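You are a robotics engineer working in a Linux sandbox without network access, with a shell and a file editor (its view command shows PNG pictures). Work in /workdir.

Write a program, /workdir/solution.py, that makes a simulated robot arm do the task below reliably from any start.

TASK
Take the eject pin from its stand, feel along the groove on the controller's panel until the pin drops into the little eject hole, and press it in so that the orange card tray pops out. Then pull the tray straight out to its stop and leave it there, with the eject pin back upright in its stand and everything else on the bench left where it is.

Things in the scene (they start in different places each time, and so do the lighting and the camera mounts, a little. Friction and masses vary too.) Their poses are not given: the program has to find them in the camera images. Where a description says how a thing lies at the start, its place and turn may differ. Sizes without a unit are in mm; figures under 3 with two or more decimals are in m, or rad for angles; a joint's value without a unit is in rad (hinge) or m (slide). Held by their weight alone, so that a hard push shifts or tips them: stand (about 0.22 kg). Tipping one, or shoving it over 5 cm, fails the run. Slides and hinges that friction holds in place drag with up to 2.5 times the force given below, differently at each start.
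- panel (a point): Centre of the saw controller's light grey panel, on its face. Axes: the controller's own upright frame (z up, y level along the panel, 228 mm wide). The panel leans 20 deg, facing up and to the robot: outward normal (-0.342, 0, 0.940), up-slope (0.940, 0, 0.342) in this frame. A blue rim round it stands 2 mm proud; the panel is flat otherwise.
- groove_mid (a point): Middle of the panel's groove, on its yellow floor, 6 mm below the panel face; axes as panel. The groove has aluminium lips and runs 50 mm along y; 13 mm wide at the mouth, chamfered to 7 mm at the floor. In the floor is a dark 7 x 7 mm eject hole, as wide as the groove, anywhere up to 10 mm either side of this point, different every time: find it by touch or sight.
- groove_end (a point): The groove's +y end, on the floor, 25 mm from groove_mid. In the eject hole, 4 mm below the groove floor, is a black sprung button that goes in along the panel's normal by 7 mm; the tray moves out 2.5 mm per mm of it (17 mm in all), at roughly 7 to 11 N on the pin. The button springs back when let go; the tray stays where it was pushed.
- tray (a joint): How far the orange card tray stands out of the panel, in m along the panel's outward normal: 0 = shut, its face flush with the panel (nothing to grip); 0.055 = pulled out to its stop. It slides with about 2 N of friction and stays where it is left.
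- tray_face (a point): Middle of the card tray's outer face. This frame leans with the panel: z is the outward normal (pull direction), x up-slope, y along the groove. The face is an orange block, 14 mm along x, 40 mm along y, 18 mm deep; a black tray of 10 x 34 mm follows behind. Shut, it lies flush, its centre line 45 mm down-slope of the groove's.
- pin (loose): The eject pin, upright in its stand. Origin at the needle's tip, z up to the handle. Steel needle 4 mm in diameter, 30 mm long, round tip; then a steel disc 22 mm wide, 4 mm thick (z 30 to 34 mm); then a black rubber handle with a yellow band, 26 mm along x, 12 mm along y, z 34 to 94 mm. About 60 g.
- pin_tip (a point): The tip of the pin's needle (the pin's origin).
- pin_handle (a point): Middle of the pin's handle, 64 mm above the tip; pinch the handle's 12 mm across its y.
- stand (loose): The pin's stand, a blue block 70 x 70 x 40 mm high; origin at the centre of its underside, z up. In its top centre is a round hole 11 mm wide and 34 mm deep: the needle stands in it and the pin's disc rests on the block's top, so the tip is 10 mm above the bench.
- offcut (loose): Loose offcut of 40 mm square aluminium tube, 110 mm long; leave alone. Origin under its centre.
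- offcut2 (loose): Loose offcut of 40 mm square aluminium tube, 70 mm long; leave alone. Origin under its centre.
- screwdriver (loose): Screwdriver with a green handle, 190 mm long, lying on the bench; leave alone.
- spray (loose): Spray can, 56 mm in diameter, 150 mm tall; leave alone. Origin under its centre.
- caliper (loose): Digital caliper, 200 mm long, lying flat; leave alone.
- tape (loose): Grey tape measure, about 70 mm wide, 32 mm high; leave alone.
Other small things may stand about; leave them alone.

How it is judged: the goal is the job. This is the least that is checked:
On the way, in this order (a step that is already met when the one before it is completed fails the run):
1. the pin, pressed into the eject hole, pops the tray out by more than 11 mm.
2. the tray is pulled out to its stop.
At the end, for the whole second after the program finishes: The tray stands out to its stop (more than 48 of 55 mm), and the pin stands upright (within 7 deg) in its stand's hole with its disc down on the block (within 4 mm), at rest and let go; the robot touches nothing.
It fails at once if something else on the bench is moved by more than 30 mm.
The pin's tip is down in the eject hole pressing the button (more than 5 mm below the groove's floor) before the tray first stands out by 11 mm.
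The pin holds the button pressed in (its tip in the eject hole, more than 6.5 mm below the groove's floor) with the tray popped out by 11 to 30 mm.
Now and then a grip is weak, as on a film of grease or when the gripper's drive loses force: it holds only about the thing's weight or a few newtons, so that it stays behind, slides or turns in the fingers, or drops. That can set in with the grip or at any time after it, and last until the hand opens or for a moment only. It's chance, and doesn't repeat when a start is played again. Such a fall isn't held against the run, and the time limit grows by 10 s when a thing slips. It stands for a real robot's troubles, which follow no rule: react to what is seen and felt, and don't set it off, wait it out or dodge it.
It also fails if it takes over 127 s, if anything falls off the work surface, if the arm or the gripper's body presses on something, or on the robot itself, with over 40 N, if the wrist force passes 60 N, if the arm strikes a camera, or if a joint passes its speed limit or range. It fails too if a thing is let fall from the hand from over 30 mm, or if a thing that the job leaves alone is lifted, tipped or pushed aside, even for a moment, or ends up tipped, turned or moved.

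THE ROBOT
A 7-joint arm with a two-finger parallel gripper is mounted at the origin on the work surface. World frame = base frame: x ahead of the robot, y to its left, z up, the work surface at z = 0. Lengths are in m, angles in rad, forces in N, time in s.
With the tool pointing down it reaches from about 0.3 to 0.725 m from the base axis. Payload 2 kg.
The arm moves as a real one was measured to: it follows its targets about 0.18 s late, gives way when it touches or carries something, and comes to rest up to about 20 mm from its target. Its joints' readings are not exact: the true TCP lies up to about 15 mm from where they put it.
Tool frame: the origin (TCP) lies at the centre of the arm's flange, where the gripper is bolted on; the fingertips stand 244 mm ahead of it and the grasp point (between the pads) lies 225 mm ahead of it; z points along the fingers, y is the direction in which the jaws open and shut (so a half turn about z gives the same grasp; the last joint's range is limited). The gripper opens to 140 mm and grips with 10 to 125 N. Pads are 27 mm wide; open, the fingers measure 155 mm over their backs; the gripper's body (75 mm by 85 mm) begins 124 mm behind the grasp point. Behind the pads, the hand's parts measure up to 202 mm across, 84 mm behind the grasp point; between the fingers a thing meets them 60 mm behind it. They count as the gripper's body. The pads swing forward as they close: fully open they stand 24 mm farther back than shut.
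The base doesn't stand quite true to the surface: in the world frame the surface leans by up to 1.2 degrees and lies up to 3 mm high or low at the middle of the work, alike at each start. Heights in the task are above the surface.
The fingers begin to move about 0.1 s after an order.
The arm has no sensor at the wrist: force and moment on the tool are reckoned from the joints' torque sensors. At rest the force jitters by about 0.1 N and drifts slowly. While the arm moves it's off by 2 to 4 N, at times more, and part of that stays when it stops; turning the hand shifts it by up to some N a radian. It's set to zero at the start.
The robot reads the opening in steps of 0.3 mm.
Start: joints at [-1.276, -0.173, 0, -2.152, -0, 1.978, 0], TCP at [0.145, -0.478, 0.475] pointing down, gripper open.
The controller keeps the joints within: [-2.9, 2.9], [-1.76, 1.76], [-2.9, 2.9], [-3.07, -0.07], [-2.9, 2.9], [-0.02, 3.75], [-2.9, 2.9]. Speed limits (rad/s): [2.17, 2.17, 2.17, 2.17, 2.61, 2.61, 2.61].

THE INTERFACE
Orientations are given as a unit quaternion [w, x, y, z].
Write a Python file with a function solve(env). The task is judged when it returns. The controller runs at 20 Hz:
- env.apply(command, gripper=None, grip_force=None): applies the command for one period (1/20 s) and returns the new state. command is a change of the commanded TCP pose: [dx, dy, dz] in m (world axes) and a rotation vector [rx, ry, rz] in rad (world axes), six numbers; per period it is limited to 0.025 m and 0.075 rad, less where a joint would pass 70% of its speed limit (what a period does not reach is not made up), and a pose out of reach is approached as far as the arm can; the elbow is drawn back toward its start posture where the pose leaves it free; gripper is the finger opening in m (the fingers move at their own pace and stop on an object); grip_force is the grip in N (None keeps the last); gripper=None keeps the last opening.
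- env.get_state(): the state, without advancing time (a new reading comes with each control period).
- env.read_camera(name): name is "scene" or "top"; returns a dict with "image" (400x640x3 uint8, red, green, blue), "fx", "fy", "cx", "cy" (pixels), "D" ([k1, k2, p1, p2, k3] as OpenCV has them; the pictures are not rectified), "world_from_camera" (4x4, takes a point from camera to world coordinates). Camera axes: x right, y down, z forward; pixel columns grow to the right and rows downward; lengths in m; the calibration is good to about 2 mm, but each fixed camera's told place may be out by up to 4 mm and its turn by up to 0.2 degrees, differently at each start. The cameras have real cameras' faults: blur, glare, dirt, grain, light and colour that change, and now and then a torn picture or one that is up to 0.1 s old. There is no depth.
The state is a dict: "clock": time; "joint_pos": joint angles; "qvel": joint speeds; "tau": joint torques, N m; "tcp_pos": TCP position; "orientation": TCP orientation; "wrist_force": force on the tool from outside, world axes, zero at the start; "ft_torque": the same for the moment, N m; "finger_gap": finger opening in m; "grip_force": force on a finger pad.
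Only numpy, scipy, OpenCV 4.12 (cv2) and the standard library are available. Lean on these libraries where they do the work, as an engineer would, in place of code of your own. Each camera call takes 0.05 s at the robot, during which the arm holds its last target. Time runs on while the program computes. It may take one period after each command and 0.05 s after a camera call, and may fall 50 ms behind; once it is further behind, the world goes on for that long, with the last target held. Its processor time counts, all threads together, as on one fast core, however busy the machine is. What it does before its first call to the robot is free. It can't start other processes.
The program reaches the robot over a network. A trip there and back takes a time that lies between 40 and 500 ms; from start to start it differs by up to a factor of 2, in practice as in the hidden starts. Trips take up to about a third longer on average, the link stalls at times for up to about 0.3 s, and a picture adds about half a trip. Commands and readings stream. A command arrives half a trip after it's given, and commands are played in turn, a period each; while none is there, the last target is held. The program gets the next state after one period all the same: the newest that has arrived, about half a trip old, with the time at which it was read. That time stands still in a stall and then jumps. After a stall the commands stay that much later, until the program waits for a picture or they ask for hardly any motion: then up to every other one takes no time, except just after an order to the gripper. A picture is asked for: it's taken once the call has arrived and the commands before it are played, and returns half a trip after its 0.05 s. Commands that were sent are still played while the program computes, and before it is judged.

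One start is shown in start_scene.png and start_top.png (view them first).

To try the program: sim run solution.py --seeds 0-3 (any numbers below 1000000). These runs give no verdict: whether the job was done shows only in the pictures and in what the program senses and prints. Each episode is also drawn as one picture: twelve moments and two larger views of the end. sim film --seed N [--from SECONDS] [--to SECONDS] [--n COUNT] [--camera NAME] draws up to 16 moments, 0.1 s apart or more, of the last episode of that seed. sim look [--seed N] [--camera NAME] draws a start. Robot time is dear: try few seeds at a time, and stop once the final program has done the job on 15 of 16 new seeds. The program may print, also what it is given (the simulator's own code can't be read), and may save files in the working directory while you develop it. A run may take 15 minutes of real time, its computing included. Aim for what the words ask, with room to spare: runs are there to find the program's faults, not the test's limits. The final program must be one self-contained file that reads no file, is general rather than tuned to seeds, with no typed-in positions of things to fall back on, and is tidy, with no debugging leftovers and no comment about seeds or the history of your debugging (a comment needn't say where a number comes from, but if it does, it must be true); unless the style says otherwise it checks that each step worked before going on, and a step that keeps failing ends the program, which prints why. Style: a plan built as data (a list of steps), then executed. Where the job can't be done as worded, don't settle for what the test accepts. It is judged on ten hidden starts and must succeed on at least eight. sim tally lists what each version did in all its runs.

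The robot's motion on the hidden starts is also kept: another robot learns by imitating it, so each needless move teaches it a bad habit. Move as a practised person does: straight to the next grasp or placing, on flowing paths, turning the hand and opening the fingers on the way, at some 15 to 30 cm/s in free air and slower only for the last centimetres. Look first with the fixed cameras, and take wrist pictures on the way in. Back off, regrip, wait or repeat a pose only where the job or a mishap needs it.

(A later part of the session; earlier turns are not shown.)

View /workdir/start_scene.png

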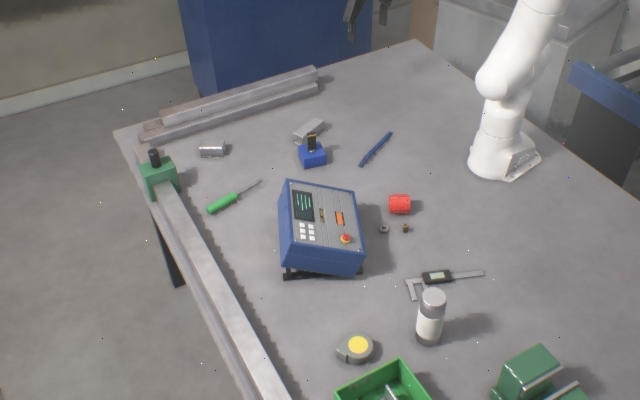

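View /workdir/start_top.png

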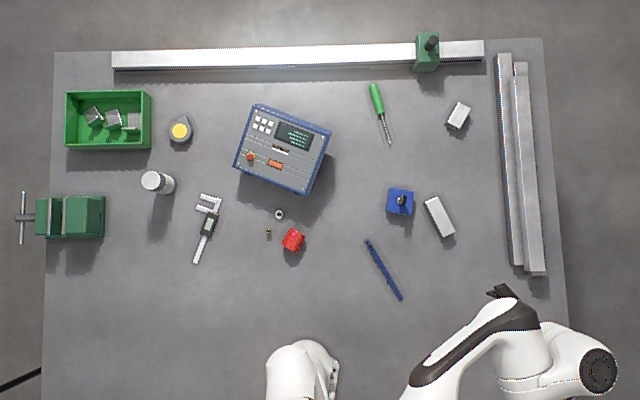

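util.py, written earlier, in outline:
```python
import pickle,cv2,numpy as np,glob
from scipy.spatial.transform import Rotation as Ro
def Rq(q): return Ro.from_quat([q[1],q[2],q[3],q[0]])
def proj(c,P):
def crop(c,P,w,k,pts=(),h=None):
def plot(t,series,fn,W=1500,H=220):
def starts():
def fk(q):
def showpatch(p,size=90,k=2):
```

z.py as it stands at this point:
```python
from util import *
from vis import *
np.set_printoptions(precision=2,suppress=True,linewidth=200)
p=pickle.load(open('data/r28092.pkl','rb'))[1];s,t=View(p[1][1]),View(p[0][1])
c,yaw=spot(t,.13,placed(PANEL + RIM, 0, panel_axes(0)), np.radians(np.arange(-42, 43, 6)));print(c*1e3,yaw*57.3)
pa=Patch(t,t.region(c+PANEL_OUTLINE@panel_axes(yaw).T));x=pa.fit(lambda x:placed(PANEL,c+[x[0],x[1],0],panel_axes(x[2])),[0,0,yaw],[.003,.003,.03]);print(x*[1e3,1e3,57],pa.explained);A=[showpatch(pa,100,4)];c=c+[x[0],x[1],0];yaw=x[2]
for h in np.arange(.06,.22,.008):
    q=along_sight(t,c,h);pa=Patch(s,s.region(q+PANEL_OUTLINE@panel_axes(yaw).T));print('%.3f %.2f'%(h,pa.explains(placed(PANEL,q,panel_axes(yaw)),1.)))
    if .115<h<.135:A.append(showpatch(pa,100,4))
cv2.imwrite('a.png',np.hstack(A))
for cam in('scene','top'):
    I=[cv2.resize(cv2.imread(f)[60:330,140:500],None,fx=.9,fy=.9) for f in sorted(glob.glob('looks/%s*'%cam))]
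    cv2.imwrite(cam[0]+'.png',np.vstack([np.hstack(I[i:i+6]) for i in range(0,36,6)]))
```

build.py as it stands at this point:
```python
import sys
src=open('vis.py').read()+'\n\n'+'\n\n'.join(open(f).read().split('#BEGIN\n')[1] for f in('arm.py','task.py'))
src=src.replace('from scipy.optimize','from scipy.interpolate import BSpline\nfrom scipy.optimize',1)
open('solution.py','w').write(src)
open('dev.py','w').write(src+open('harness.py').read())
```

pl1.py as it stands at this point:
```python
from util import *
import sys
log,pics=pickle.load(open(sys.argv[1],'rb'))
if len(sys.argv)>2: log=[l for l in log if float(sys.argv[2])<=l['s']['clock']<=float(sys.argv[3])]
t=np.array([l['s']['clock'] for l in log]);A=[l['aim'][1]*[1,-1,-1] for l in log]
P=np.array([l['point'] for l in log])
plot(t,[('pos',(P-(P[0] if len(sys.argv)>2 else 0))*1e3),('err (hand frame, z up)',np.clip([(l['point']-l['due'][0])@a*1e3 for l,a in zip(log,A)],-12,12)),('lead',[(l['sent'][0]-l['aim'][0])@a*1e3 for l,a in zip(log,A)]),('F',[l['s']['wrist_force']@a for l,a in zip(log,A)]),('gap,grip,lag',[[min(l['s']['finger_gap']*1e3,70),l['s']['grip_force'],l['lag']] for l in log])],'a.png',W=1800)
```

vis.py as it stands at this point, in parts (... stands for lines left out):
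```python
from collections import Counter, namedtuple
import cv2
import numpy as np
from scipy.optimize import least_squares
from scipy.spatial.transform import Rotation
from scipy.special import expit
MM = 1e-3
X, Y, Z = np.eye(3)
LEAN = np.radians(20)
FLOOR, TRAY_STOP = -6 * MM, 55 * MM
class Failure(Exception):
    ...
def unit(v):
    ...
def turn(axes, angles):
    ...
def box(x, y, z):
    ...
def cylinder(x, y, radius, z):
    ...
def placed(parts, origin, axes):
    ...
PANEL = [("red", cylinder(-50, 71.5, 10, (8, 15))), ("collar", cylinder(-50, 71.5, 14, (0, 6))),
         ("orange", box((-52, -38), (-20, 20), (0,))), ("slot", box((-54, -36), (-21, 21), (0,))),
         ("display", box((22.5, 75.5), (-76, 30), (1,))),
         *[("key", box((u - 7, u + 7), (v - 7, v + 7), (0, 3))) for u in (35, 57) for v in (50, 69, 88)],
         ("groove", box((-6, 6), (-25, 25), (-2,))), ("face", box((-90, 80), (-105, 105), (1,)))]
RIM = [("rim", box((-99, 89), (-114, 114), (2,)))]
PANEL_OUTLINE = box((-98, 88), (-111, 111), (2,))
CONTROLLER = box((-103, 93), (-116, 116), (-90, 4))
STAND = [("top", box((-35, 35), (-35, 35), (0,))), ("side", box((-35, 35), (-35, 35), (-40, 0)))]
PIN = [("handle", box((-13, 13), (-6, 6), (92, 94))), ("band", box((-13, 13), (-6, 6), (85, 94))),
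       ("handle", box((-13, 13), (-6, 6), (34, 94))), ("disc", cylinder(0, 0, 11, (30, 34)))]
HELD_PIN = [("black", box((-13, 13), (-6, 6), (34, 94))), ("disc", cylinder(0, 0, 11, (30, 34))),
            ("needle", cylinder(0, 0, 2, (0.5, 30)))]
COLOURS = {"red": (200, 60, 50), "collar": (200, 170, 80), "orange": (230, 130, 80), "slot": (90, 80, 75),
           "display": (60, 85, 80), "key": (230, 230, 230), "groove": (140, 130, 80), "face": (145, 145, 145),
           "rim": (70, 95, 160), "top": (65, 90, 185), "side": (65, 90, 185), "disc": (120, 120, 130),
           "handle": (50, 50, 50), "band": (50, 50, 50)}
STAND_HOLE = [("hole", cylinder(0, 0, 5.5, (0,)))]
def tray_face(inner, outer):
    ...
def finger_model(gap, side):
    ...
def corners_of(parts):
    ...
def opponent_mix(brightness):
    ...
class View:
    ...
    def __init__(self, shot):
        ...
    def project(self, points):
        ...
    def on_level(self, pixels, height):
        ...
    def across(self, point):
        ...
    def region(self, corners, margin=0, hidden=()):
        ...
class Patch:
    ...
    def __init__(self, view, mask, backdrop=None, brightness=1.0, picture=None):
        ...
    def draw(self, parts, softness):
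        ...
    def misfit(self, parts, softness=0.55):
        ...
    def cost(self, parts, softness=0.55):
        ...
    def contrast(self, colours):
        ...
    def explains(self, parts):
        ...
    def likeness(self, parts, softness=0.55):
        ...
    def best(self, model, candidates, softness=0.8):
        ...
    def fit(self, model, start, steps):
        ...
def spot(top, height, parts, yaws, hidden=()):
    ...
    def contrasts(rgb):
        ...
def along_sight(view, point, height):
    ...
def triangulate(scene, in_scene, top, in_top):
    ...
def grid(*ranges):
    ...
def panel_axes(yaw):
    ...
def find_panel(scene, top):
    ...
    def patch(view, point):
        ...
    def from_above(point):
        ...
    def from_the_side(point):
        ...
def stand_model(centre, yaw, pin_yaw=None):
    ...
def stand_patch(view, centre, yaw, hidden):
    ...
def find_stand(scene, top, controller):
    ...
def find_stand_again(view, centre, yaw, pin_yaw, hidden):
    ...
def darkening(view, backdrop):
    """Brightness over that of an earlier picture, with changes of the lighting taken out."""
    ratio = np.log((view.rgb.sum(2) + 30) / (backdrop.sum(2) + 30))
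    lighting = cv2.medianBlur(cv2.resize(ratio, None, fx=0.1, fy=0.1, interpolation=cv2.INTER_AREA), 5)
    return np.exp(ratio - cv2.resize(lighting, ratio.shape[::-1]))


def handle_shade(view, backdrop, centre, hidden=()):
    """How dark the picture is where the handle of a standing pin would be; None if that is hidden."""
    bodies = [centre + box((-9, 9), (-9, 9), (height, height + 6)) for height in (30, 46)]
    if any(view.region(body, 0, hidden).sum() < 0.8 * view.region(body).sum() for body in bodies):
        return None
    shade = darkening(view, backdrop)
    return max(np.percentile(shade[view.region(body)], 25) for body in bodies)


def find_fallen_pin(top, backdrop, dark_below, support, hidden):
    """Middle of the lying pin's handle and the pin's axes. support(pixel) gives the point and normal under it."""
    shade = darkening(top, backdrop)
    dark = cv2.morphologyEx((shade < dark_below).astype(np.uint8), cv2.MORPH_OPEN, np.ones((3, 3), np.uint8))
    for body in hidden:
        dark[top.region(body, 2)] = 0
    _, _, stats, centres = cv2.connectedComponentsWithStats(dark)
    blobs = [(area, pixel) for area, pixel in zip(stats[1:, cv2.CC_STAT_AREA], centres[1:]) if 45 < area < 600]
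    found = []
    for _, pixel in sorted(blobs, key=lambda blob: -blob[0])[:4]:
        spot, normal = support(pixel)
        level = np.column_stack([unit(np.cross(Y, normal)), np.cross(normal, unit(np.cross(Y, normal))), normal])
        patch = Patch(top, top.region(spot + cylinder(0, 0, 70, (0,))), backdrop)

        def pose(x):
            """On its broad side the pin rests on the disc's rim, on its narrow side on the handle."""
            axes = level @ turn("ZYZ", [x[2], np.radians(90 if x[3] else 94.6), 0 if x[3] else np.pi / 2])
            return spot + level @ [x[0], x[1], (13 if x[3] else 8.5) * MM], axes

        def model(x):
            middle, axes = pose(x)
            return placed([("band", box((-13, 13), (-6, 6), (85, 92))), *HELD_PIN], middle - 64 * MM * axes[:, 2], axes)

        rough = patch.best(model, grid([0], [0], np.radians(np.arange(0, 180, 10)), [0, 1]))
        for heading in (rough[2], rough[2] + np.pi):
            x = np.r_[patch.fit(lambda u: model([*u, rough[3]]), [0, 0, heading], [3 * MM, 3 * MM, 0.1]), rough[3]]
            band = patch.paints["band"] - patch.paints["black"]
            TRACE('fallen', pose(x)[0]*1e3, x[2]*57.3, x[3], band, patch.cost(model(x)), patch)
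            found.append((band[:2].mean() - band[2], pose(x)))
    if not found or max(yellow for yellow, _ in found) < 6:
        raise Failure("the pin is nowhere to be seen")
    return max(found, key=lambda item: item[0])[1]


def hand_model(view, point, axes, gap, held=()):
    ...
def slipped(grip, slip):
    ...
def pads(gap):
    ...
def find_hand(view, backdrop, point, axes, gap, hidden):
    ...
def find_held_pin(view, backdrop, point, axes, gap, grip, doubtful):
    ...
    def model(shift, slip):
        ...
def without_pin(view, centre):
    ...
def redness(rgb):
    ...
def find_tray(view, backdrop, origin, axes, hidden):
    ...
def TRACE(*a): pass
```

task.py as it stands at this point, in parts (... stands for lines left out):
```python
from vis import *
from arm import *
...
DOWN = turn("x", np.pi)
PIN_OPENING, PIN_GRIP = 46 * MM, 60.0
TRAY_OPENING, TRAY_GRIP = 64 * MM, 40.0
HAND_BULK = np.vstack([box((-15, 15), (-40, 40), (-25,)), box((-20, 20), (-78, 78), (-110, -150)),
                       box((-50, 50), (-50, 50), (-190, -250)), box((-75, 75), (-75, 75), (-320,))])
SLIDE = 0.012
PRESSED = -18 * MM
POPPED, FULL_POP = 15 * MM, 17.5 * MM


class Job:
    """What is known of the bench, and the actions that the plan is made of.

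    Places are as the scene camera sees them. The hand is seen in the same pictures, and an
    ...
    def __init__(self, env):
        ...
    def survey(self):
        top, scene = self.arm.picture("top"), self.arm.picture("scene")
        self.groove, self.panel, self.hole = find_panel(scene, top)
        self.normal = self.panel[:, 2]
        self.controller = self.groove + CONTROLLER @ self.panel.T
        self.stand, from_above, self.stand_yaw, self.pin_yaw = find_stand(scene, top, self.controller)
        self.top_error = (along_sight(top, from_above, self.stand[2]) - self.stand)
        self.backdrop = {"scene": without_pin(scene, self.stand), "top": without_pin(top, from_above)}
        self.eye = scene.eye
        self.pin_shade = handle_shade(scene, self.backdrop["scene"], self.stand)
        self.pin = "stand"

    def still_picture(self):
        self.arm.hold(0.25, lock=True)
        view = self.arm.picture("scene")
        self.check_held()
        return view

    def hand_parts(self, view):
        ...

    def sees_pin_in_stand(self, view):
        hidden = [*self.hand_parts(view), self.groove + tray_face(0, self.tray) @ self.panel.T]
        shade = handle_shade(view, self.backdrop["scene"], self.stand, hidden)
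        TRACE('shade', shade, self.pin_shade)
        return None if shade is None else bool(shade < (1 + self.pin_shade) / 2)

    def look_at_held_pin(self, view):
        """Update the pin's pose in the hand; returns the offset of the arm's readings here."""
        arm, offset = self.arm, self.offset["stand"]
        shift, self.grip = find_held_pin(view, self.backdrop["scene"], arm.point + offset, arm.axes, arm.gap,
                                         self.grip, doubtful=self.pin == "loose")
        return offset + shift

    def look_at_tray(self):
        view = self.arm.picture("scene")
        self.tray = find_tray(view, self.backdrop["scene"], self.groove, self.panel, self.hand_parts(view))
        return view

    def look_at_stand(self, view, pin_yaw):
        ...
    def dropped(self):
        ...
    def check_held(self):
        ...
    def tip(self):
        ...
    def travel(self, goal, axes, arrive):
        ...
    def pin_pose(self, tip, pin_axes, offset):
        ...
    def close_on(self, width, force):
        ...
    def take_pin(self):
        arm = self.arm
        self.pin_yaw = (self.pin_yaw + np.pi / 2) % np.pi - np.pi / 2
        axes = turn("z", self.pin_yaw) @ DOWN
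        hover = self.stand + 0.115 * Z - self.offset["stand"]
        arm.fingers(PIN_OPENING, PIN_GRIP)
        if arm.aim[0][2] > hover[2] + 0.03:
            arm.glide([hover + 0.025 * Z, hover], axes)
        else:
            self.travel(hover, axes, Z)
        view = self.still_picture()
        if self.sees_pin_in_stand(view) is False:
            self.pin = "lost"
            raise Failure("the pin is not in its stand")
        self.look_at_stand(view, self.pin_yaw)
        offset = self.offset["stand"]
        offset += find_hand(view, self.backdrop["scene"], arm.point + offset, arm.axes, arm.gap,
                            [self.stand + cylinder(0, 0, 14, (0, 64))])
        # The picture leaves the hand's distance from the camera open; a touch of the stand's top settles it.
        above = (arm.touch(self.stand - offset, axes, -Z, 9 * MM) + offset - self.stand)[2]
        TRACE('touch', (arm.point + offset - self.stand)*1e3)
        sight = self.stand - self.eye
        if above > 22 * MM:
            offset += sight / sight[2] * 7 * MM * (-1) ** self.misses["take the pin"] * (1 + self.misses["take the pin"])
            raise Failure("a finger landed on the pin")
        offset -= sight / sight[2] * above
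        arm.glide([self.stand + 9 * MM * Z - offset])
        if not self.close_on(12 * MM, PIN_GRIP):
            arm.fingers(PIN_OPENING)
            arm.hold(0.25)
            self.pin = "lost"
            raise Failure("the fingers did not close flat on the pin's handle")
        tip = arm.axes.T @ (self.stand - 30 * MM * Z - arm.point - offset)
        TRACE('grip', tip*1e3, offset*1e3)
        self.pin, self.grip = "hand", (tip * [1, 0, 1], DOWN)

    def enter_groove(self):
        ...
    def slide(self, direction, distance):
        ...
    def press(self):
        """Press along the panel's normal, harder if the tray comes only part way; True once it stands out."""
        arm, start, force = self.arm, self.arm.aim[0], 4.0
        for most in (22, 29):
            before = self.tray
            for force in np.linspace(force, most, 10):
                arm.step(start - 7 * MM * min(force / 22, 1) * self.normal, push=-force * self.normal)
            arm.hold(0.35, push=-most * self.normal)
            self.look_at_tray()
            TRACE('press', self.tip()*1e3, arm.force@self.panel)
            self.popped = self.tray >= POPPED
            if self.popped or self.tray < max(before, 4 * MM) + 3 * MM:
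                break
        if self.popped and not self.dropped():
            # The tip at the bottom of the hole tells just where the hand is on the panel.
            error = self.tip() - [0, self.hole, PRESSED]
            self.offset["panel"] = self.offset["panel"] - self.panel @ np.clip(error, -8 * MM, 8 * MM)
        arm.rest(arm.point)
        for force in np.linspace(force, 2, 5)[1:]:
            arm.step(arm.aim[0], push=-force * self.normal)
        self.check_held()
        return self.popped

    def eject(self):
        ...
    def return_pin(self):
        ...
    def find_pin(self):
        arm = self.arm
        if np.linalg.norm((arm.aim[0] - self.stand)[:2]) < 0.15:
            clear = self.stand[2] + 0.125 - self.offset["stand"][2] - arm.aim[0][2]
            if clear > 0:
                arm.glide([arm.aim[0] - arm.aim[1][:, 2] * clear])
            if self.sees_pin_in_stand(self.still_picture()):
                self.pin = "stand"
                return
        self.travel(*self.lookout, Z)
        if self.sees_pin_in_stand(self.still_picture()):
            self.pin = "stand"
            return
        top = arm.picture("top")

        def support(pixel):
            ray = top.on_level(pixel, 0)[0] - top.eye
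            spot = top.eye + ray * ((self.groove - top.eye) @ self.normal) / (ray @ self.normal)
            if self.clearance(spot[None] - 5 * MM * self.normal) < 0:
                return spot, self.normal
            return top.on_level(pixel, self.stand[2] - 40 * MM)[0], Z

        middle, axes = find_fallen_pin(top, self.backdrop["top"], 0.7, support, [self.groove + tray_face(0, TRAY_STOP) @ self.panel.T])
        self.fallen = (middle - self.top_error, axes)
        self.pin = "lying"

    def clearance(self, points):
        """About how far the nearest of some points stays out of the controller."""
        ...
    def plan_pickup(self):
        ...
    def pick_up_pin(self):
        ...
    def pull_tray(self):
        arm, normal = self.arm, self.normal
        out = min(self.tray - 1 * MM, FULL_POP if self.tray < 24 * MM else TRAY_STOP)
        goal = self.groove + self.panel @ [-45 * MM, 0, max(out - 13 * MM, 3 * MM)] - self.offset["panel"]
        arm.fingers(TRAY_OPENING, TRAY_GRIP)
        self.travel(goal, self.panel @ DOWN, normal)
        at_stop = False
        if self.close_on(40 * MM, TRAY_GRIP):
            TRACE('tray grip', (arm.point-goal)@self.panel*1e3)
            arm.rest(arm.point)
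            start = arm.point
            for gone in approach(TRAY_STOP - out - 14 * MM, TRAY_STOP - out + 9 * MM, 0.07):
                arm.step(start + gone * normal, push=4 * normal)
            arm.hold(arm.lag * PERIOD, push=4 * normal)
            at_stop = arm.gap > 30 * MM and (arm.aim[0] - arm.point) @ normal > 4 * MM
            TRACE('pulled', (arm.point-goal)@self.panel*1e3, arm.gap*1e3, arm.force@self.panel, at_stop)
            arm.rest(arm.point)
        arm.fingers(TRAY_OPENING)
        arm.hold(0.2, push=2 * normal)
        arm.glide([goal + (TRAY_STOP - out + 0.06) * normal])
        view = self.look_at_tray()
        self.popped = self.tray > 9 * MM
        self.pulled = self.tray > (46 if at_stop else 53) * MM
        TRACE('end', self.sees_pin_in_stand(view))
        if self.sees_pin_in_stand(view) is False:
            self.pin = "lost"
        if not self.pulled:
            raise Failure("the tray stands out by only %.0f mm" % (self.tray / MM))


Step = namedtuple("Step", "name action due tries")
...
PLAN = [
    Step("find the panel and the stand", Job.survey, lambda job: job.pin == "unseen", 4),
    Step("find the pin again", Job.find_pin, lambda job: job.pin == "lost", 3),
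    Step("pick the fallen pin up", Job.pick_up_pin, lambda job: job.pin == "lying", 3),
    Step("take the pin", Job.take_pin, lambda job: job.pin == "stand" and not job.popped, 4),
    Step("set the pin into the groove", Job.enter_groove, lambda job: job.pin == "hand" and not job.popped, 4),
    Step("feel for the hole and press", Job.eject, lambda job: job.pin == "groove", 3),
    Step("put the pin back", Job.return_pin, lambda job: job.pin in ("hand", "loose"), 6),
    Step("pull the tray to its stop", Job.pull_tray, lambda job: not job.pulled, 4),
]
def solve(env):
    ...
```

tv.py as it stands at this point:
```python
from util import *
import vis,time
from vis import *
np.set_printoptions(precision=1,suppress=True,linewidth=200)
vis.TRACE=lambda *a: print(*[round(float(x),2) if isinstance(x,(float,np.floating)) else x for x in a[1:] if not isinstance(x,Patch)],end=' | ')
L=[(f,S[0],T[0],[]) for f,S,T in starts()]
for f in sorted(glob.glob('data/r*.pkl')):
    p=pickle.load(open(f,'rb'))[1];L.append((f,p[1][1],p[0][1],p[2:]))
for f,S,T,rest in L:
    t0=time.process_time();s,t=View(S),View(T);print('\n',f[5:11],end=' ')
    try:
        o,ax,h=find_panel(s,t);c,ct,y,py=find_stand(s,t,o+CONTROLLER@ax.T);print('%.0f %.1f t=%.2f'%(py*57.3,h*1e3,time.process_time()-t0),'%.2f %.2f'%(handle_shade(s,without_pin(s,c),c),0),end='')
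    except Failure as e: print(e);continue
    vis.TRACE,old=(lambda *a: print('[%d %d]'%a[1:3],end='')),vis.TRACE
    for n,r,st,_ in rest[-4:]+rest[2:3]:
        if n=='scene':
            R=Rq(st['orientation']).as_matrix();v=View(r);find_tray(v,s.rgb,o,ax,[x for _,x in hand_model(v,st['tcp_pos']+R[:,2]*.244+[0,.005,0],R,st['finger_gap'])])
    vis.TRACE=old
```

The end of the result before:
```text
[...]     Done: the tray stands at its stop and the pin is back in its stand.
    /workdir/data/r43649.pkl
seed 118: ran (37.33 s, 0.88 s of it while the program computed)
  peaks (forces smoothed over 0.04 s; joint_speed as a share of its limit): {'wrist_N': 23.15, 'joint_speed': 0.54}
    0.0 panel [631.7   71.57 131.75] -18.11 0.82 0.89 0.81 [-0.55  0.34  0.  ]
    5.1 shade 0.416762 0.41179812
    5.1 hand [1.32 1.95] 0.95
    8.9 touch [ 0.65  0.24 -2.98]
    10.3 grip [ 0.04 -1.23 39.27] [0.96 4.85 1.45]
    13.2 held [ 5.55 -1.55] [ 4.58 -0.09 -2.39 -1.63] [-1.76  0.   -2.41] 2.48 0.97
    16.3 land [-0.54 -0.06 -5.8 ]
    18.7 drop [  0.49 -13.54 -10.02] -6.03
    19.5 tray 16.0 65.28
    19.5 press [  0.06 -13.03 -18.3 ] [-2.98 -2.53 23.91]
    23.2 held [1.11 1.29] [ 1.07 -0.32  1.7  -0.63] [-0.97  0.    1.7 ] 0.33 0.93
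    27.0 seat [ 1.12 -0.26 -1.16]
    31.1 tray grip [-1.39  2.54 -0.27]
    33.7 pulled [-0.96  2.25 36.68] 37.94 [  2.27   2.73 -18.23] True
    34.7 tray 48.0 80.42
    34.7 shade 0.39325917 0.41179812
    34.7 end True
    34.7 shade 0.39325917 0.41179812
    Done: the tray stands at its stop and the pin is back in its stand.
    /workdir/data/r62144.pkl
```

```bash
cd /workdir; python3 - <<'E'
s=open('vis.py').read()
a=s.index('def handle_shade');b=s.index('def find_fallen_pin')
s=s[:a]+'''def pin_in_stand(view, backdrop, centre, hidden):
    """Whether the black handle rises over the stand's hole, darker than its flanks; None if the place is hidden."""
    shade, contrasts = darkening(view, backdrop), []
    for height in (30, 46):
        handle = centre + box((-9, 9), (-9, 9), (height, height + 6))
        flanks = [view.region(handle + side * view.across(centre)[0], 0, hidden) for side in (-0.03, 0, 0.03)]
        if min(flank.sum() for flank in flanks) < 0.6 * view.region(handle).sum():
            return None
        contrasts.append(np.percentile(shade[flanks[1]], 25) / np.median(shade[flanks[0] | flanks[2]]))
    TRACE('shade', np.array(contrasts))
    return bool(max(contrasts) < 0.83)


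'''+s[b:]
s=s.replace("backdrop, dark_below, support","backdrop, support").replace("shade < dark_below","shade < 0.7")
open('vis.py','w').write(s)
s=open('task.py').read()
s=s.replace('''        self.pin_shade = handle_shade(scene, self.backdrop["scene"], self.stand)
''','')
a=s.index("        shade = handle_shade");b=s.index("    def look_at_held_pin")
s=s[:a]+'''        return pin_in_stand(view, self.backdrop["scene"], self.stand, hidden)

'''+s[b:]
s=s.replace('["top"], 0.7, support','["top"], support').replace("        if self.sees_pin_in_stand(view) is False:\n            self.pin = \"lost\"\n            raise","        if self.misses and self.sees_pin_in_stand(view) is False:\n            self.pin = \"lost\"\n            raise")
s=s.replace("        TRACE('end', self.sees_pin_in_stand(view))\n","")
s=s.replace("            self.popped = self.tray >= POPPED\n","            went_in = (start - arm.point) @ self.normal > 7 * MM\n            self.popped = self.tray >= (10 if went_in else 15) * MM\n").replace("POPPED, FULL_POP = 15 * MM, 17.5 * MM","FULL_POP = 17.5 * MM")
s=s.replace("(46 if at_stop else 53)","(40 if at_stop else 54)")
s=s.replace('''        view = self.arm.picture("scene")
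        self.tray = find_tray(view, self.backdrop["scene"], self.groove, self.panel, self.hand_parts(view))
        return view
''','''        for last_chance in (False, True):
            view = self.arm.picture("scene")
            try:
                self.tray = find_tray(view, self.backdrop["scene"], self.groove, self.panel, self.hand_parts(view))
                return view
            except Failure:
                if last_chance:
                    raise
''')
s=s.replace("out = min(self.tray - 1 * MM, FULL_POP if self.tray < 24 * MM else TRAY_STOP)","out = min(self.tray - 1 * MM, TRAY_STOP) if self.misses[\"pull the tray to its stop\"] else FULL_POP")
open('task.py','w').write(s)
E
cat > z.py <<'E'
from util import *
import vis
from vis import *
np.set_printoptions(precision=2,suppress=True,linewidth=170)
vis.TRACE=lambda *a: print(a[1],end='') if a[0]=='shade' else 0
for f in sorted(glob.glob('data/r*.pkl')):
    log,pics=pickle.load(open(f,'rb'));bg=View(pics[1][1]);o,ax,h=find_panel(bg,View(pics[0][1]));C=o+CONTROLLER@ax.T
    c,_,y,py=find_stand(bg,View(pics[0][1]),C);b=without_pin(bg,c);print('\n',f[5:11],end=' ')
    for k in sorted(set([2,3,4,5,len(pics)-1])):
        s=pics[k][2];R=Rq(s['orientation']).as_matrix();v=View(pics[k][1]);p=s['tcp_pos']+R[:,2]*.244
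        print(' |','in' if s['finger_gap']>.02 else 'out',end=' ');r=pin_in_stand(v,b,c,[x for _,x in hand_model(v,p+[0,.005,0],R,s['finger_gap'])]+[o+tray_face(0,.055 if k>5 else 0)@ax.T]);print(r,end='')
E
OMP_NUM_THREADS=1 python3 z.py; python3 build.py
cat > mkfault.py <<'E'
import sys
s=open('dev.py').read()
s+='''
_ap=Arm.send; _F={'n':0}
def _send(self,c,i):
    if _F['n']==0 and self.gap<.013 and (%s): _F['n']=1
    if _F['n']:
        if _F['n']==1: self.order={'gripper':%s}
        if _F['n']==%s: self.order={'gripper':0}
        _F['n']+=1
    _ap(self,c,i)
Arm.send=_send
'''%tuple(sys.argv[1:4])
open('fault.py','w').write(s)
E
python3 mkfault.py "self.aim[0][1]>-.16" .03 6; sim run fault.py --seeds 12 | grep -v -e spot -e "0.0 "
```

```text

 r05530  | in [0.74 0.74]True | out None | out None | out [0.98 0.9 ]False | in None
 r20056  | in [0.38 0.38]True | out None | out [0.48 0.65]True | out [0.45 0.64]True | out [0.81 0.82]True
 r21103  | in [0.38 0.39]True | in [0.38 0.39]True | out None | out None | in [0.37 0.45]True
 r21121  | in [0.51 0.53]True | out [0.97 1.01]False | out None | out [0.91 0.99]False | in [0.58 0.6 ]True
 r24144  | in [0.18 0.18]True | out [0.98 0.99]False | out [0.98 0.98]False | out [0.97 0.82]False | in [0.16 0.21]True
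 r25063  | in [0.3  0.32]True | out [0.79 0.99]False | out [0.79 0.99]False | out [0.79 0.98]False | out [0.79 0.99]False
 r28092  | in [0.17 0.18]True | out [0.84 0.94]False | out [0.84 0.94]False | out [0.82 0.83]False | in [0.15 0.18]True
 r33253  | in [0.36 0.37]True | out None | out None | in None
 r43649  | in [0.67 0.65]True | out None | out None | out [0.95 0.89]False | in None
 r54985  | in [0.33 0.35]True | out [0.8  1.02]False | out [0.8  1.01]False | out [0.87 0.93]False | in [0.35 0.42]True
 r55582  | in [0.37 0.39]True | out [1.02 1.  ]False | out [1.08 1.06]False | out [0.91 0.91]False | in None
 r59291  | in [0.47 0.47]True | out None | out [0.55 0.5 ]True | out [0.96 0.87]False | in None
 r62144  | in [0.36 0.42]True | out None | out None | out [0.88 0.92]False | in [0.31 0.38]True
 r69040  | in [0.17 0.18]True | out None | out None | out [0.93 0.8 ]False | in None
 r88358  | in [0.35 0.36]True | out None | out None | out [0.91 0.85]False | in None
 r88732  | in [0.34 0.34]True | out [0.88 1.  ]False | out [0.88 1.  ]False | out [0.86 0.84]False | in [0.34 0.37]True
 r91861  | in [0.19 0.2 ]True | out None | out None | out None | out [0.82 0.93]False
 r94990  | in [0.4  0.42]True | in [0.4  0.42]True | out [0.97 1.01]False | out [0.97 1.  ]False | in [0.4  0.42]Trueseed 12: ran (76.03 s, 3.12 s of it while the program computed)
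  peaks (forces smoothed over 0.04 s; joint_speed as a share of its limit): {'wrist_N': 16.77, 'joint_speed': 0.59}
  printed:
    4.7 hand [0.93 4.31] 0.89
    8.4 touch [ 0.93 -0.5  -3.92]
    9.8 closed 10.88 58.21
    9.8 grip [ 0.04 -0.16 40.72] [2.17 6.84 0.55]
    set the pin into the groove: the pin slipped out of the fingers
    17.0 shade [0.88 1.  ]
    17.0 fallen [  83.29 -589.66   11.17] 75.44 1.0 [ -99.61 -107.8  -109.5 ] 16.65
    17.0 fallen [  91.16 -583.85   11.17] 252.49 1.0 [92.6  97.26 98.86] 16.64
    25.0 pickup [ 0.77 -0.5   0.5 ]
    26.0 closed 21.76 58.8
    33.3 held [-1.97 -1.91] [-3.62 -0.04 -2.05  0.3 ] [ 0.23  0.   -2.34] 0.91 0.95
    33.3 stand again [ 1.08 -1.04] 0.69
    35.9 seat [  0.26 -18.2   32.92]
    put the pin back: the needle missed the stand's hole
    36.8 held [-3.02 -1.87] [-2.98 -2.78 -0.92  0.06] [-2.74  0.   -0.97] 1.06 0.95
    36.8 stand again [ 5.5  -2.49] 0.78
    39.5 seat [  0.09 -22.68  32.78]
    put the pin back: the needle missed the stand's hole
    40.3 held [-3.19 -1.92] [-3.8   0.72 -0.65 -0.11] [ 0.63 -0.   -0.55] 0.3 0.94
    40.3 stand again [ 4.89 -1.8 ] 0.72
    43.0 seat [  0.99 -27.08  29.63]
    put the pin back: the needle missed the stand's hole
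    43.9 held [-4.44 -0.73] [-4.4   0.27  0.41  0.01] [0.27 0.   0.41] 0.08 0.93
    43.9 stand again [ 6.87 -1.46] 0.58
    46.5 seat [ -3.58 -29.37  29.66]
    put the pin back: the needle missed the stand's hole
    47.4 held [-3.13 -1.71] [-3.48  0.18 -0.1  -0.25] [-0.02  0.    0.13] 0.12 0.94
    47.4 stand again [11.24 -4.62] 0.51
    50.1 seat [ -7.81 -31.74  29.83]
    put the pin back: the needle missed the stand's hole
    51.0 held [-3.64 -2.15] [-5.14  0.5  -1.37  0.11] [ 0.59  0.   -1.47] 0.57 0.94
    51.0 stand again [16.12 -4.93] 0.49
    55.2 seat [ -5.1  -37.2    1.59]
    61.5 shade [1.09 1.01]
    take the pin: the pin is not in its stand
    63.1 shade [1.09 1.01]
    67.1 shade [1.08 1.  ]
    67.1 fallen [ 140.29 -682.27   11.17] 38.54 1.0 [-42.15 -42.14 -38.91] 14.86
    67.1 fallen [ 144.94 -683.44   11.17] 231.2 1.0 [26.53 28.25 23.77] 15.1
    67.1 fallen [  62.34 -813.4    11.17] 134.33 1.0 [53.05 53.43 52.91] 14.81
    67.1 fallen [  65.09 -814.32   11.17] 316.69 1.0 [50.98 50.29 47.38] 14.91
    pick the fallen pin up: the pin lies where the hand cannot take it
    69.8 shade [1.08 1.  ]
    69.8 fallen [ 141.62 -682.47   11.17] 37.88 1.0 [-26.3  -23.92 -22.15] 15.16
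    69.8 fallen [ 144.92 -684.3    11.17] 229.92 1.0 [1.03 4.8  2.32] 15.36
    69.8 fallen [  61.44 -813.28   11.17] 132.59 1.0 [45.45 45.77 43.69] 14.92
    69.8 fallen [  64.8  -815.64   11.17] 314.83 1.0 [45.97 45.84 44.5 ] 15.02
    pick the fallen pin up: the pin lies where the hand cannot take it
    72.3 shade [1.08 1.01]
    72.3 fallen [ 143.14 -680.91   11.17] 37.71 1.0 [-33.09 -28.32 -27.43] 15.5
    72.3 fallen [ 146.95 -682.34   11.17] 229.3 1.0 [2.45 0.46 2.36] 15.68
    72.3 fallen [  55.7  -504.92   11.17] 123.08 1.0 [10.05  1.45  4.16] 16.99
    72.3 fallen [  60.25 -510.04   11.17] 314.27 1.0 [-18.66 -16.11 -16.91] 16.8
    pick the fallen pin up: the pin lies where the hand cannot take it
    Stopped: 'pick the fallen pin up' failed 3 times.
    /workdir/data/r88732.pkl
seed 12 drawn, picture: /workdir/pics/film_33_12.png
1 run
```

```bash
cd /workdir; cp data/r88732.pkl data/f12.pkl; cat > z.py <<'E'
from util import *
log,pics=pickle.load(open('data/f12.pkl','rb'))
print([(p[0],round(p[2]['clock'],1)) for p in pics])
cv2.imwrite('b.png',cv2.resize(np.vstack([np.hstack([pics[i][1]['image'] for i in r]) for r in((0,4),(3,5))])[:,:,::-1],None,fx=1.5,fy=1.5))
E
python3 z.py
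```

View /workdir/b.png

View /workdir/pics/film_33_12.png

```text
[('top', 0.5), ('scene', 1.2), ('scene', 5.6), ('scene', 17.8), ('top', 18.5), ('scene', 34.2), ('scene', 37.6), ('scene', 41.1), ('scene', 44.7), ('scene', 48.3), ('scene', 51.9), ('scene', 62.4), ('scene', 63.8), ('scene', 67.9), ('top', 68.7), ('scene', 70.6), ('top', 71.3), ('scene', 73.2), ('top', 74.0)]
```

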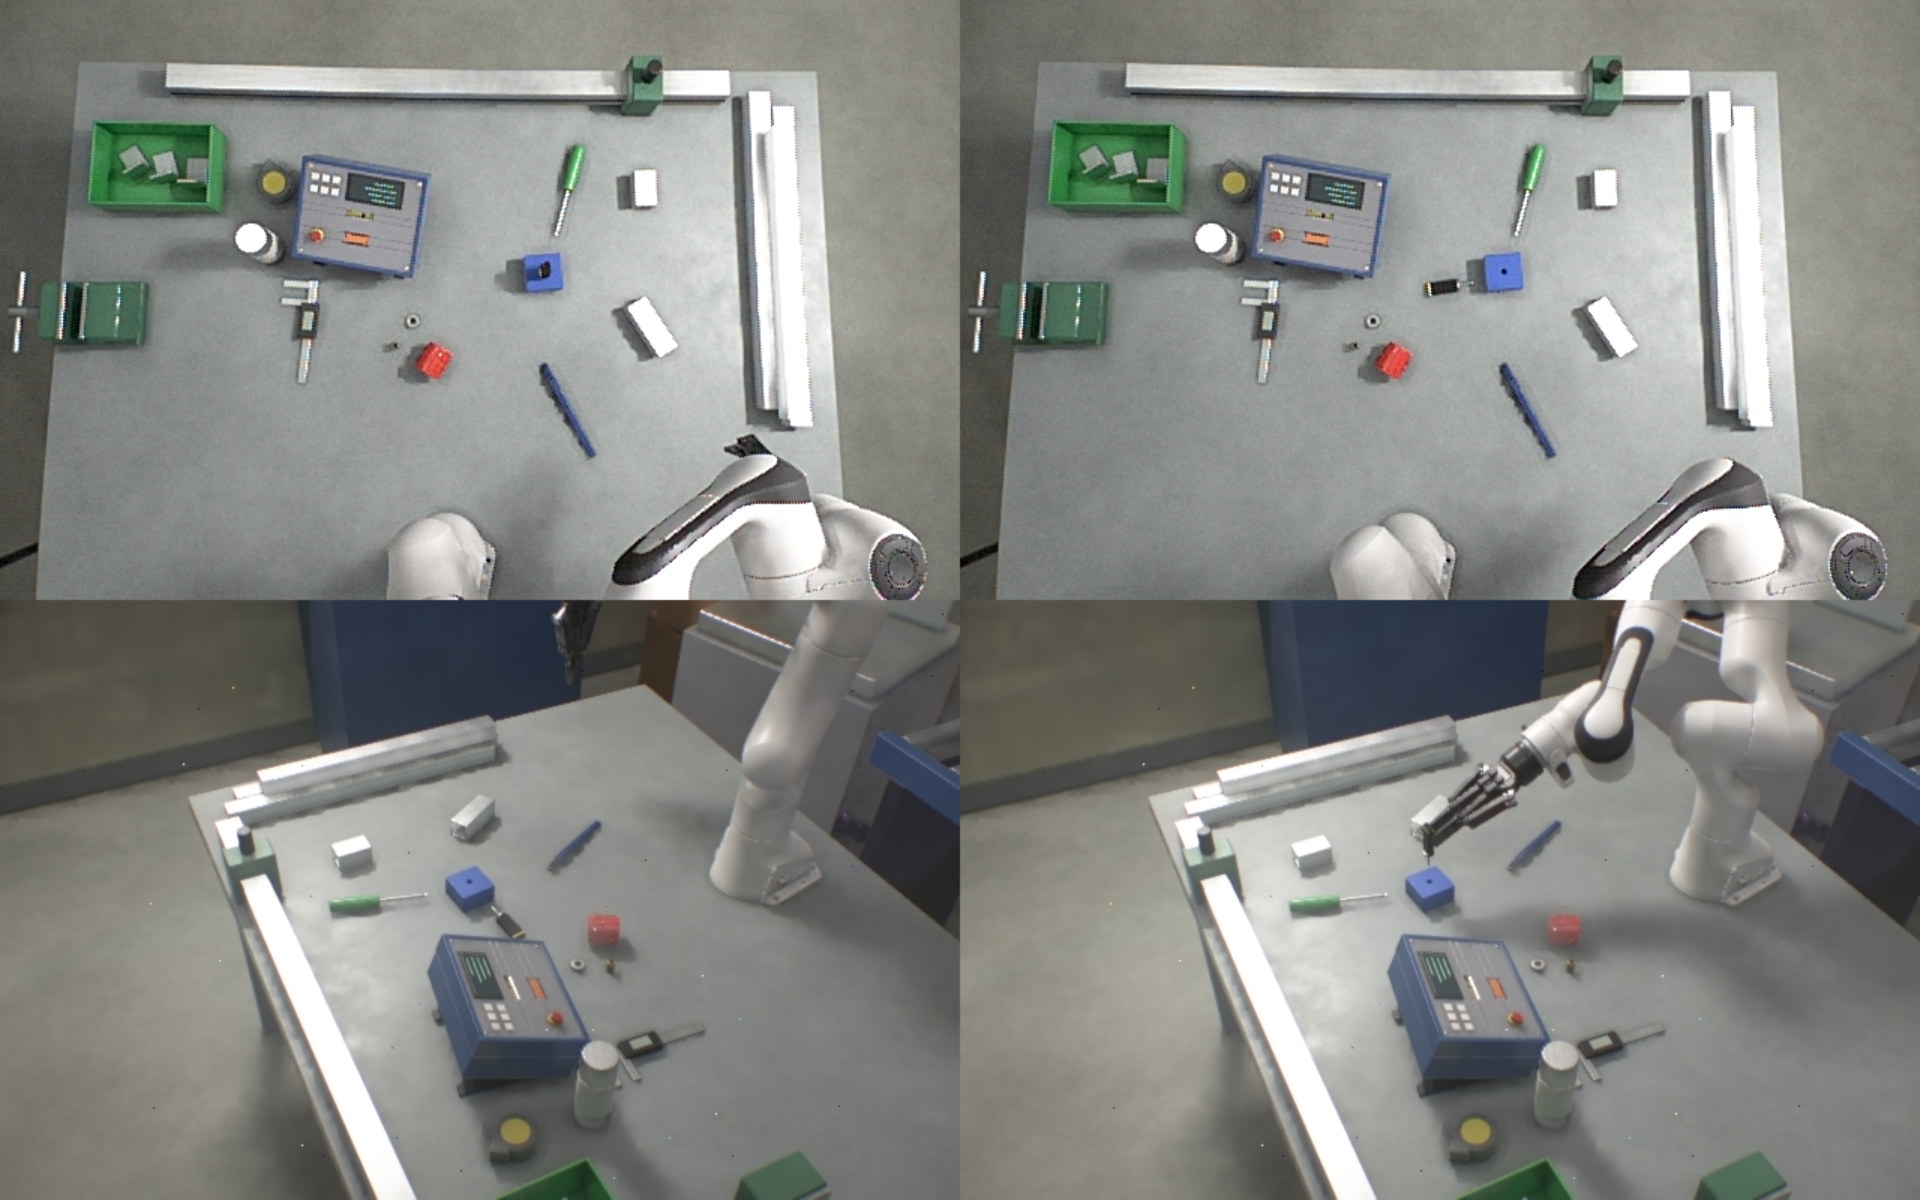

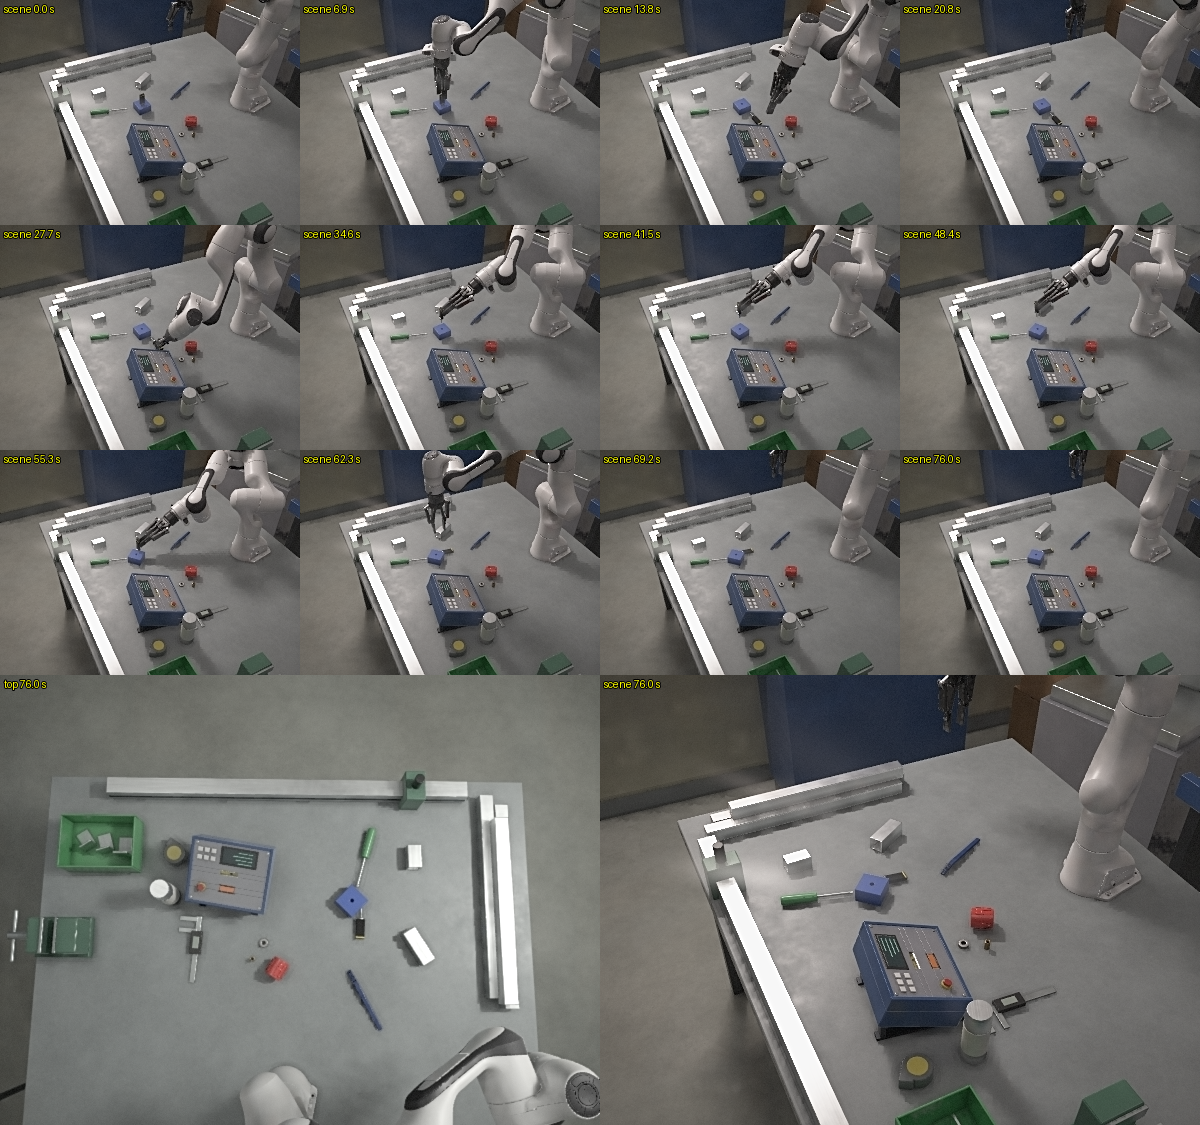

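```bash
cd /workdir; python3 pl1.py data/f12.pkl 18 42; python3 - <<'E'
from util import *
np.set_printoptions(precision=2,suppress=True,linewidth=170)
log,pics=pickle.load(open('data/f12.pkl','rb'))
for l in log[::8]:
    if 19<l['s']['clock']<38: print('%.1f'%l['s']['clock'],l['s']['joint_pos'],(l['point']-l['due'][0])*1e3,(l['sent'][0]-l['aim'][0])*1e3,l['s']['wrist_force'])
cv2.imwrite('b.png',np.hstack([crop(pics[k][1],pics[k][2]['tcp_pos']+Rq(pics[k][2]['orientation']).apply([0,0,.25]),90,5) for k in(5,6,7)]))
E
```

View /workdir/b.png

```text
19.2 [-0.95 -0.18 -0.31 -2.15 -0.07  1.98  0.06] [-1.8  -1.45  1.22] [ 2.24  4.1  12.6 ] [-2.06  0.03  0.34]
19.6 [-0.97 -0.18 -0.29 -2.15 -0.06  1.97  0.05] [-0.02 -0.56  1.33] [ 4.91 14.63 11.51] [-2.23  1.   -0.52]
20.0 [-1.01 -0.2  -0.25 -2.11 -0.05  1.92  0.04] [1.39 0.68 2.97] [11.9  25.57  4.11] [-2.59  0.79 -0.62]
20.4 [-1.01 -0.29 -0.13 -2.13 -0.03  1.84  0.14] [5.54 1.74 3.85] [15.23 22.86 -0.63] [-2.57 -0.2   1.38]
20.8 [-0.96 -0.41  0.02 -2.25  0.01  1.85  0.33] [ 1.42 -4.11  3.6 ] [ 9.8  15.02 -1.88] [-1.89 -0.63 -0.51]
21.2 [-0.85 -0.53  0.21 -2.41  0.05  1.97  0.62] [-0.38 -6.64  5.6 ] [19.96  8.88 -7.28] [-2.08  0.6   0.41]
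21.6 [-0.76 -0.55  0.51 -2.51  0.01  2.15  1.04] [3.24 2.9  2.34] [ 11.9    8.26 -14.47] [-1.21  0.25  0.6 ]
21.9 [-0.78 -0.41  0.8  -2.5  -0.21  2.27  1.51] [-10.3   -7.59  13.08] [ 8.56  0.98 -6.53] [-1.48  2.53 -1.69]
22.4 [-0.83 -0.01  1.01 -2.41 -0.76  2.22  2.13] [-2.57 -0.71  1.54] [ 4.67  3.05 -1.87] [-1.59  1.75 -0.11]
22.8 [-0.65  0.18  0.85 -2.37 -0.95  2.18  2.32] [-0.25  0.07 -6.66] [10.17  1.87 -5.08] [-1.79 -0.05 -0.23]
23.2 [-0.53  0.19  0.72 -2.37 -0.96  2.2   2.33] [ 0.24  0.01 -2.5 ] [12.2   1.93 -4.01] [-2.09 -0.07 -0.67]
23.6 [-0.4   0.21  0.58 -2.37 -0.99  2.23  2.36] [ 2.32 -0.42  0.64] [ 8.72  2.15 -2.47] [-1.91  0.89  0.6 ]
23.9 [-0.31  0.25  0.48 -2.37 -1.02  2.26  2.4 ] [-0.94 -0.35 -1.89] [12.05  1.73 -2.03] [-1.26  0.73 -0.25]
24.4 [-0.22  0.26  0.38 -2.37 -1.02  2.28  2.4 ] [ 0.11 -0.47  0.52] [12.33  1.66 -2.01] [-1.08 -0.26  0.04]
24.8 [-0.14  0.26  0.31 -2.36 -1.02  2.29  2.41] [ 0.66 -0.51  0.06] [1.2  2.02 7.44] [-7.33  4.35 13.89]
25.1 [-0.07  0.26  0.25 -2.36 -1.02  2.29  2.42] [ 0.85 -0.56  0.36] [-1.59  1.83  7.04] [-10.17   6.21  13.1 ]
25.5 [-0.05  0.24  0.21 -2.36 -0.97  2.31  2.38] [ 1.17 -1.85  1.12] [-2.73  1.84  6.88] [-1.29  0.81  0.39]
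26.0 [-0.    0.24  0.16 -2.37 -0.95  2.32  2.36] [ 0.99 -0.53  2.24] [1.26 1.92 0.09] [-2.01  1.99  1.37]
26.4 [ 0.03  0.24  0.13 -2.37 -0.94  2.32  2.36] [ 1.06 -1.13  2.22] [-0.22  2.07  3.31] [-1.36 -0.07  2.52]
26.8 [ 0.07  0.24  0.09 -2.37 -0.94  2.33  2.36] [ 1.32 -1.17  2.25] [-6.18  0.76  8.59] [-2.68  1.02  3.58]
27.1 [ 0.1   0.23  0.07 -2.37 -0.94  2.33  2.36] [ 1.21 -1.77  1.13] [-7.68  0.84 10.27] [-0.71  1.59  0.02]
27.6 [ 0.12  0.22  0.05 -2.37 -0.91  2.33  2.34] [-0.36  0.59 -1.43] [-2.95  4.12 12.46] [-2.08 -0.42 -0.91]
27.9 [ 0.15  0.19  0.05 -2.37 -0.87  2.3   2.32] [-0.43  0.96 -1.78] [-1.56  5.79 14.41] [-2.31  0.03 -1.39]
28.4 [ 0.19  0.14  0.05 -2.37 -0.82  2.25  2.29] [-1.22  4.21  1.61] [-2.39  5.64 15.73] [-1.22 -0.   -0.79]
28.7 [ 0.23  0.09  0.05 -2.36 -0.77  2.2   2.25] [-0.13  1.07 -1.54] [-3.52  4.32 17.16] [-1.9  -0.01 -0.6 ]
29.1 [ 0.26  0.04  0.05 -2.34 -0.71  2.13  2.22] [ 0.37 -1.98 -7.45] [-5.01  1.19 12.49] [-1.8   1.52 -0.03]
29.5 [ 0.27 -0.07  0.06 -2.32 -0.61  2.06  2.19] [ 0.66 -0.05 -1.63] [-4.64 -4.29  8.98] [-1.02  0.76 -0.99]
30.0 [ 0.27 -0.17  0.04 -2.32 -0.54  2.05  2.19] [ -1.5    5.56 -11.  ] [-4.81 -4.65  6.61] [-0.44  0.31 -0.13]
30.4 [ 0.19 -0.35 -0.05 -2.38 -0.42  2.14  2.19] [ 0.35 -1.    3.6 ] [-5.12 -4.05  5.55] [-1.83  0.54 -0.5 ]
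30.8 [ 0.09 -0.48 -0.18 -2.51 -0.3   2.36  2.19] [-1.23 -3.36  0.87] [-2.08  3.51  5.34] [-1.81  1.29 -0.34]
31.2 [ 0.05 -0.57 -0.35 -2.67 -0.12  2.63  2.17] [-2.69 -3.11  0.3 ] [0.54 7.13 8.91] [-1.05  0.8  -0.34]
31.6 [ 0.15 -0.59 -0.6  -2.81  0.12  2.96  2.07] [-3.12 -3.71  0.95] [4.18 6.99 9.15] [-1.09  1.31 -0.45]
32.0 [ 0.49 -0.67 -1.02 -2.92  0.25  3.31  1.99] [-1.86 -4.63  4.99] [ 9.02 -0.68  7.2 ] [-1.01  1.4   0.41]
32.4 [ 0.77 -0.84 -1.38 -2.96  0.24  3.58  1.93] [-2.02 -1.66  2.52] [ 8.84 -3.39  3.12] [-0.59  1.52 -1.2 ]
32.8 [ 0.9  -0.96 -1.57 -2.97  0.18  3.71  1.91] [-0.72  1.51 -1.12] [ 9.49 -2.8   5.87] [-0.26  1.42  0.3 ]
33.2 [ 0.94 -0.96 -1.67 -2.96  0.04  3.74  1.97] [ 1.52  2.82 -0.94] [4.82 0.06 3.59] [-0.82 -0.04 -0.53]
34.6 [ 0.95 -0.94 -1.68 -2.96  0.02  3.74  1.99] [ 0.15 -1.23 -1.7 ] [11.22 -2.3   2.51] [-0.84  1.69 -0.45]
35.0 [ 0.95 -0.94 -1.68 -2.96  0.02  3.74  1.99] [ 0.09 -1.21 -1.88] [12.17 -3.77 -0.27] [-0.79  1.75 -0.33]
35.5 [ 0.97 -0.97 -1.76 -2.94  0.02  3.74  1.93] [ -4.46 -10.44 -10.46] [ 9.58 -3.6  -4.35] [0.25 2.62 1.03]
35.9 [ 0.99 -1.06 -1.83 -2.91  0.    3.74  1.84] [ -0.5  -17.76   4.49] [ 8.36 -1.76 -4.11] [-3.41  1.32  7.46]
36.2 [ 1.   -1.1  -1.85 -2.9  -0.01  3.75  1.82] [  3.13 -19.69  -0.36] [-0.33  1.83  7.97] [-3.81  3.46 13.31]
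36.7 [ 0.99 -1.1  -1.83 -2.9   0.01  3.74  1.81] [  5.31 -19.83   2.8 ] [3.97 1.21 4.14] [-0.19  1.68 -3.65]
```

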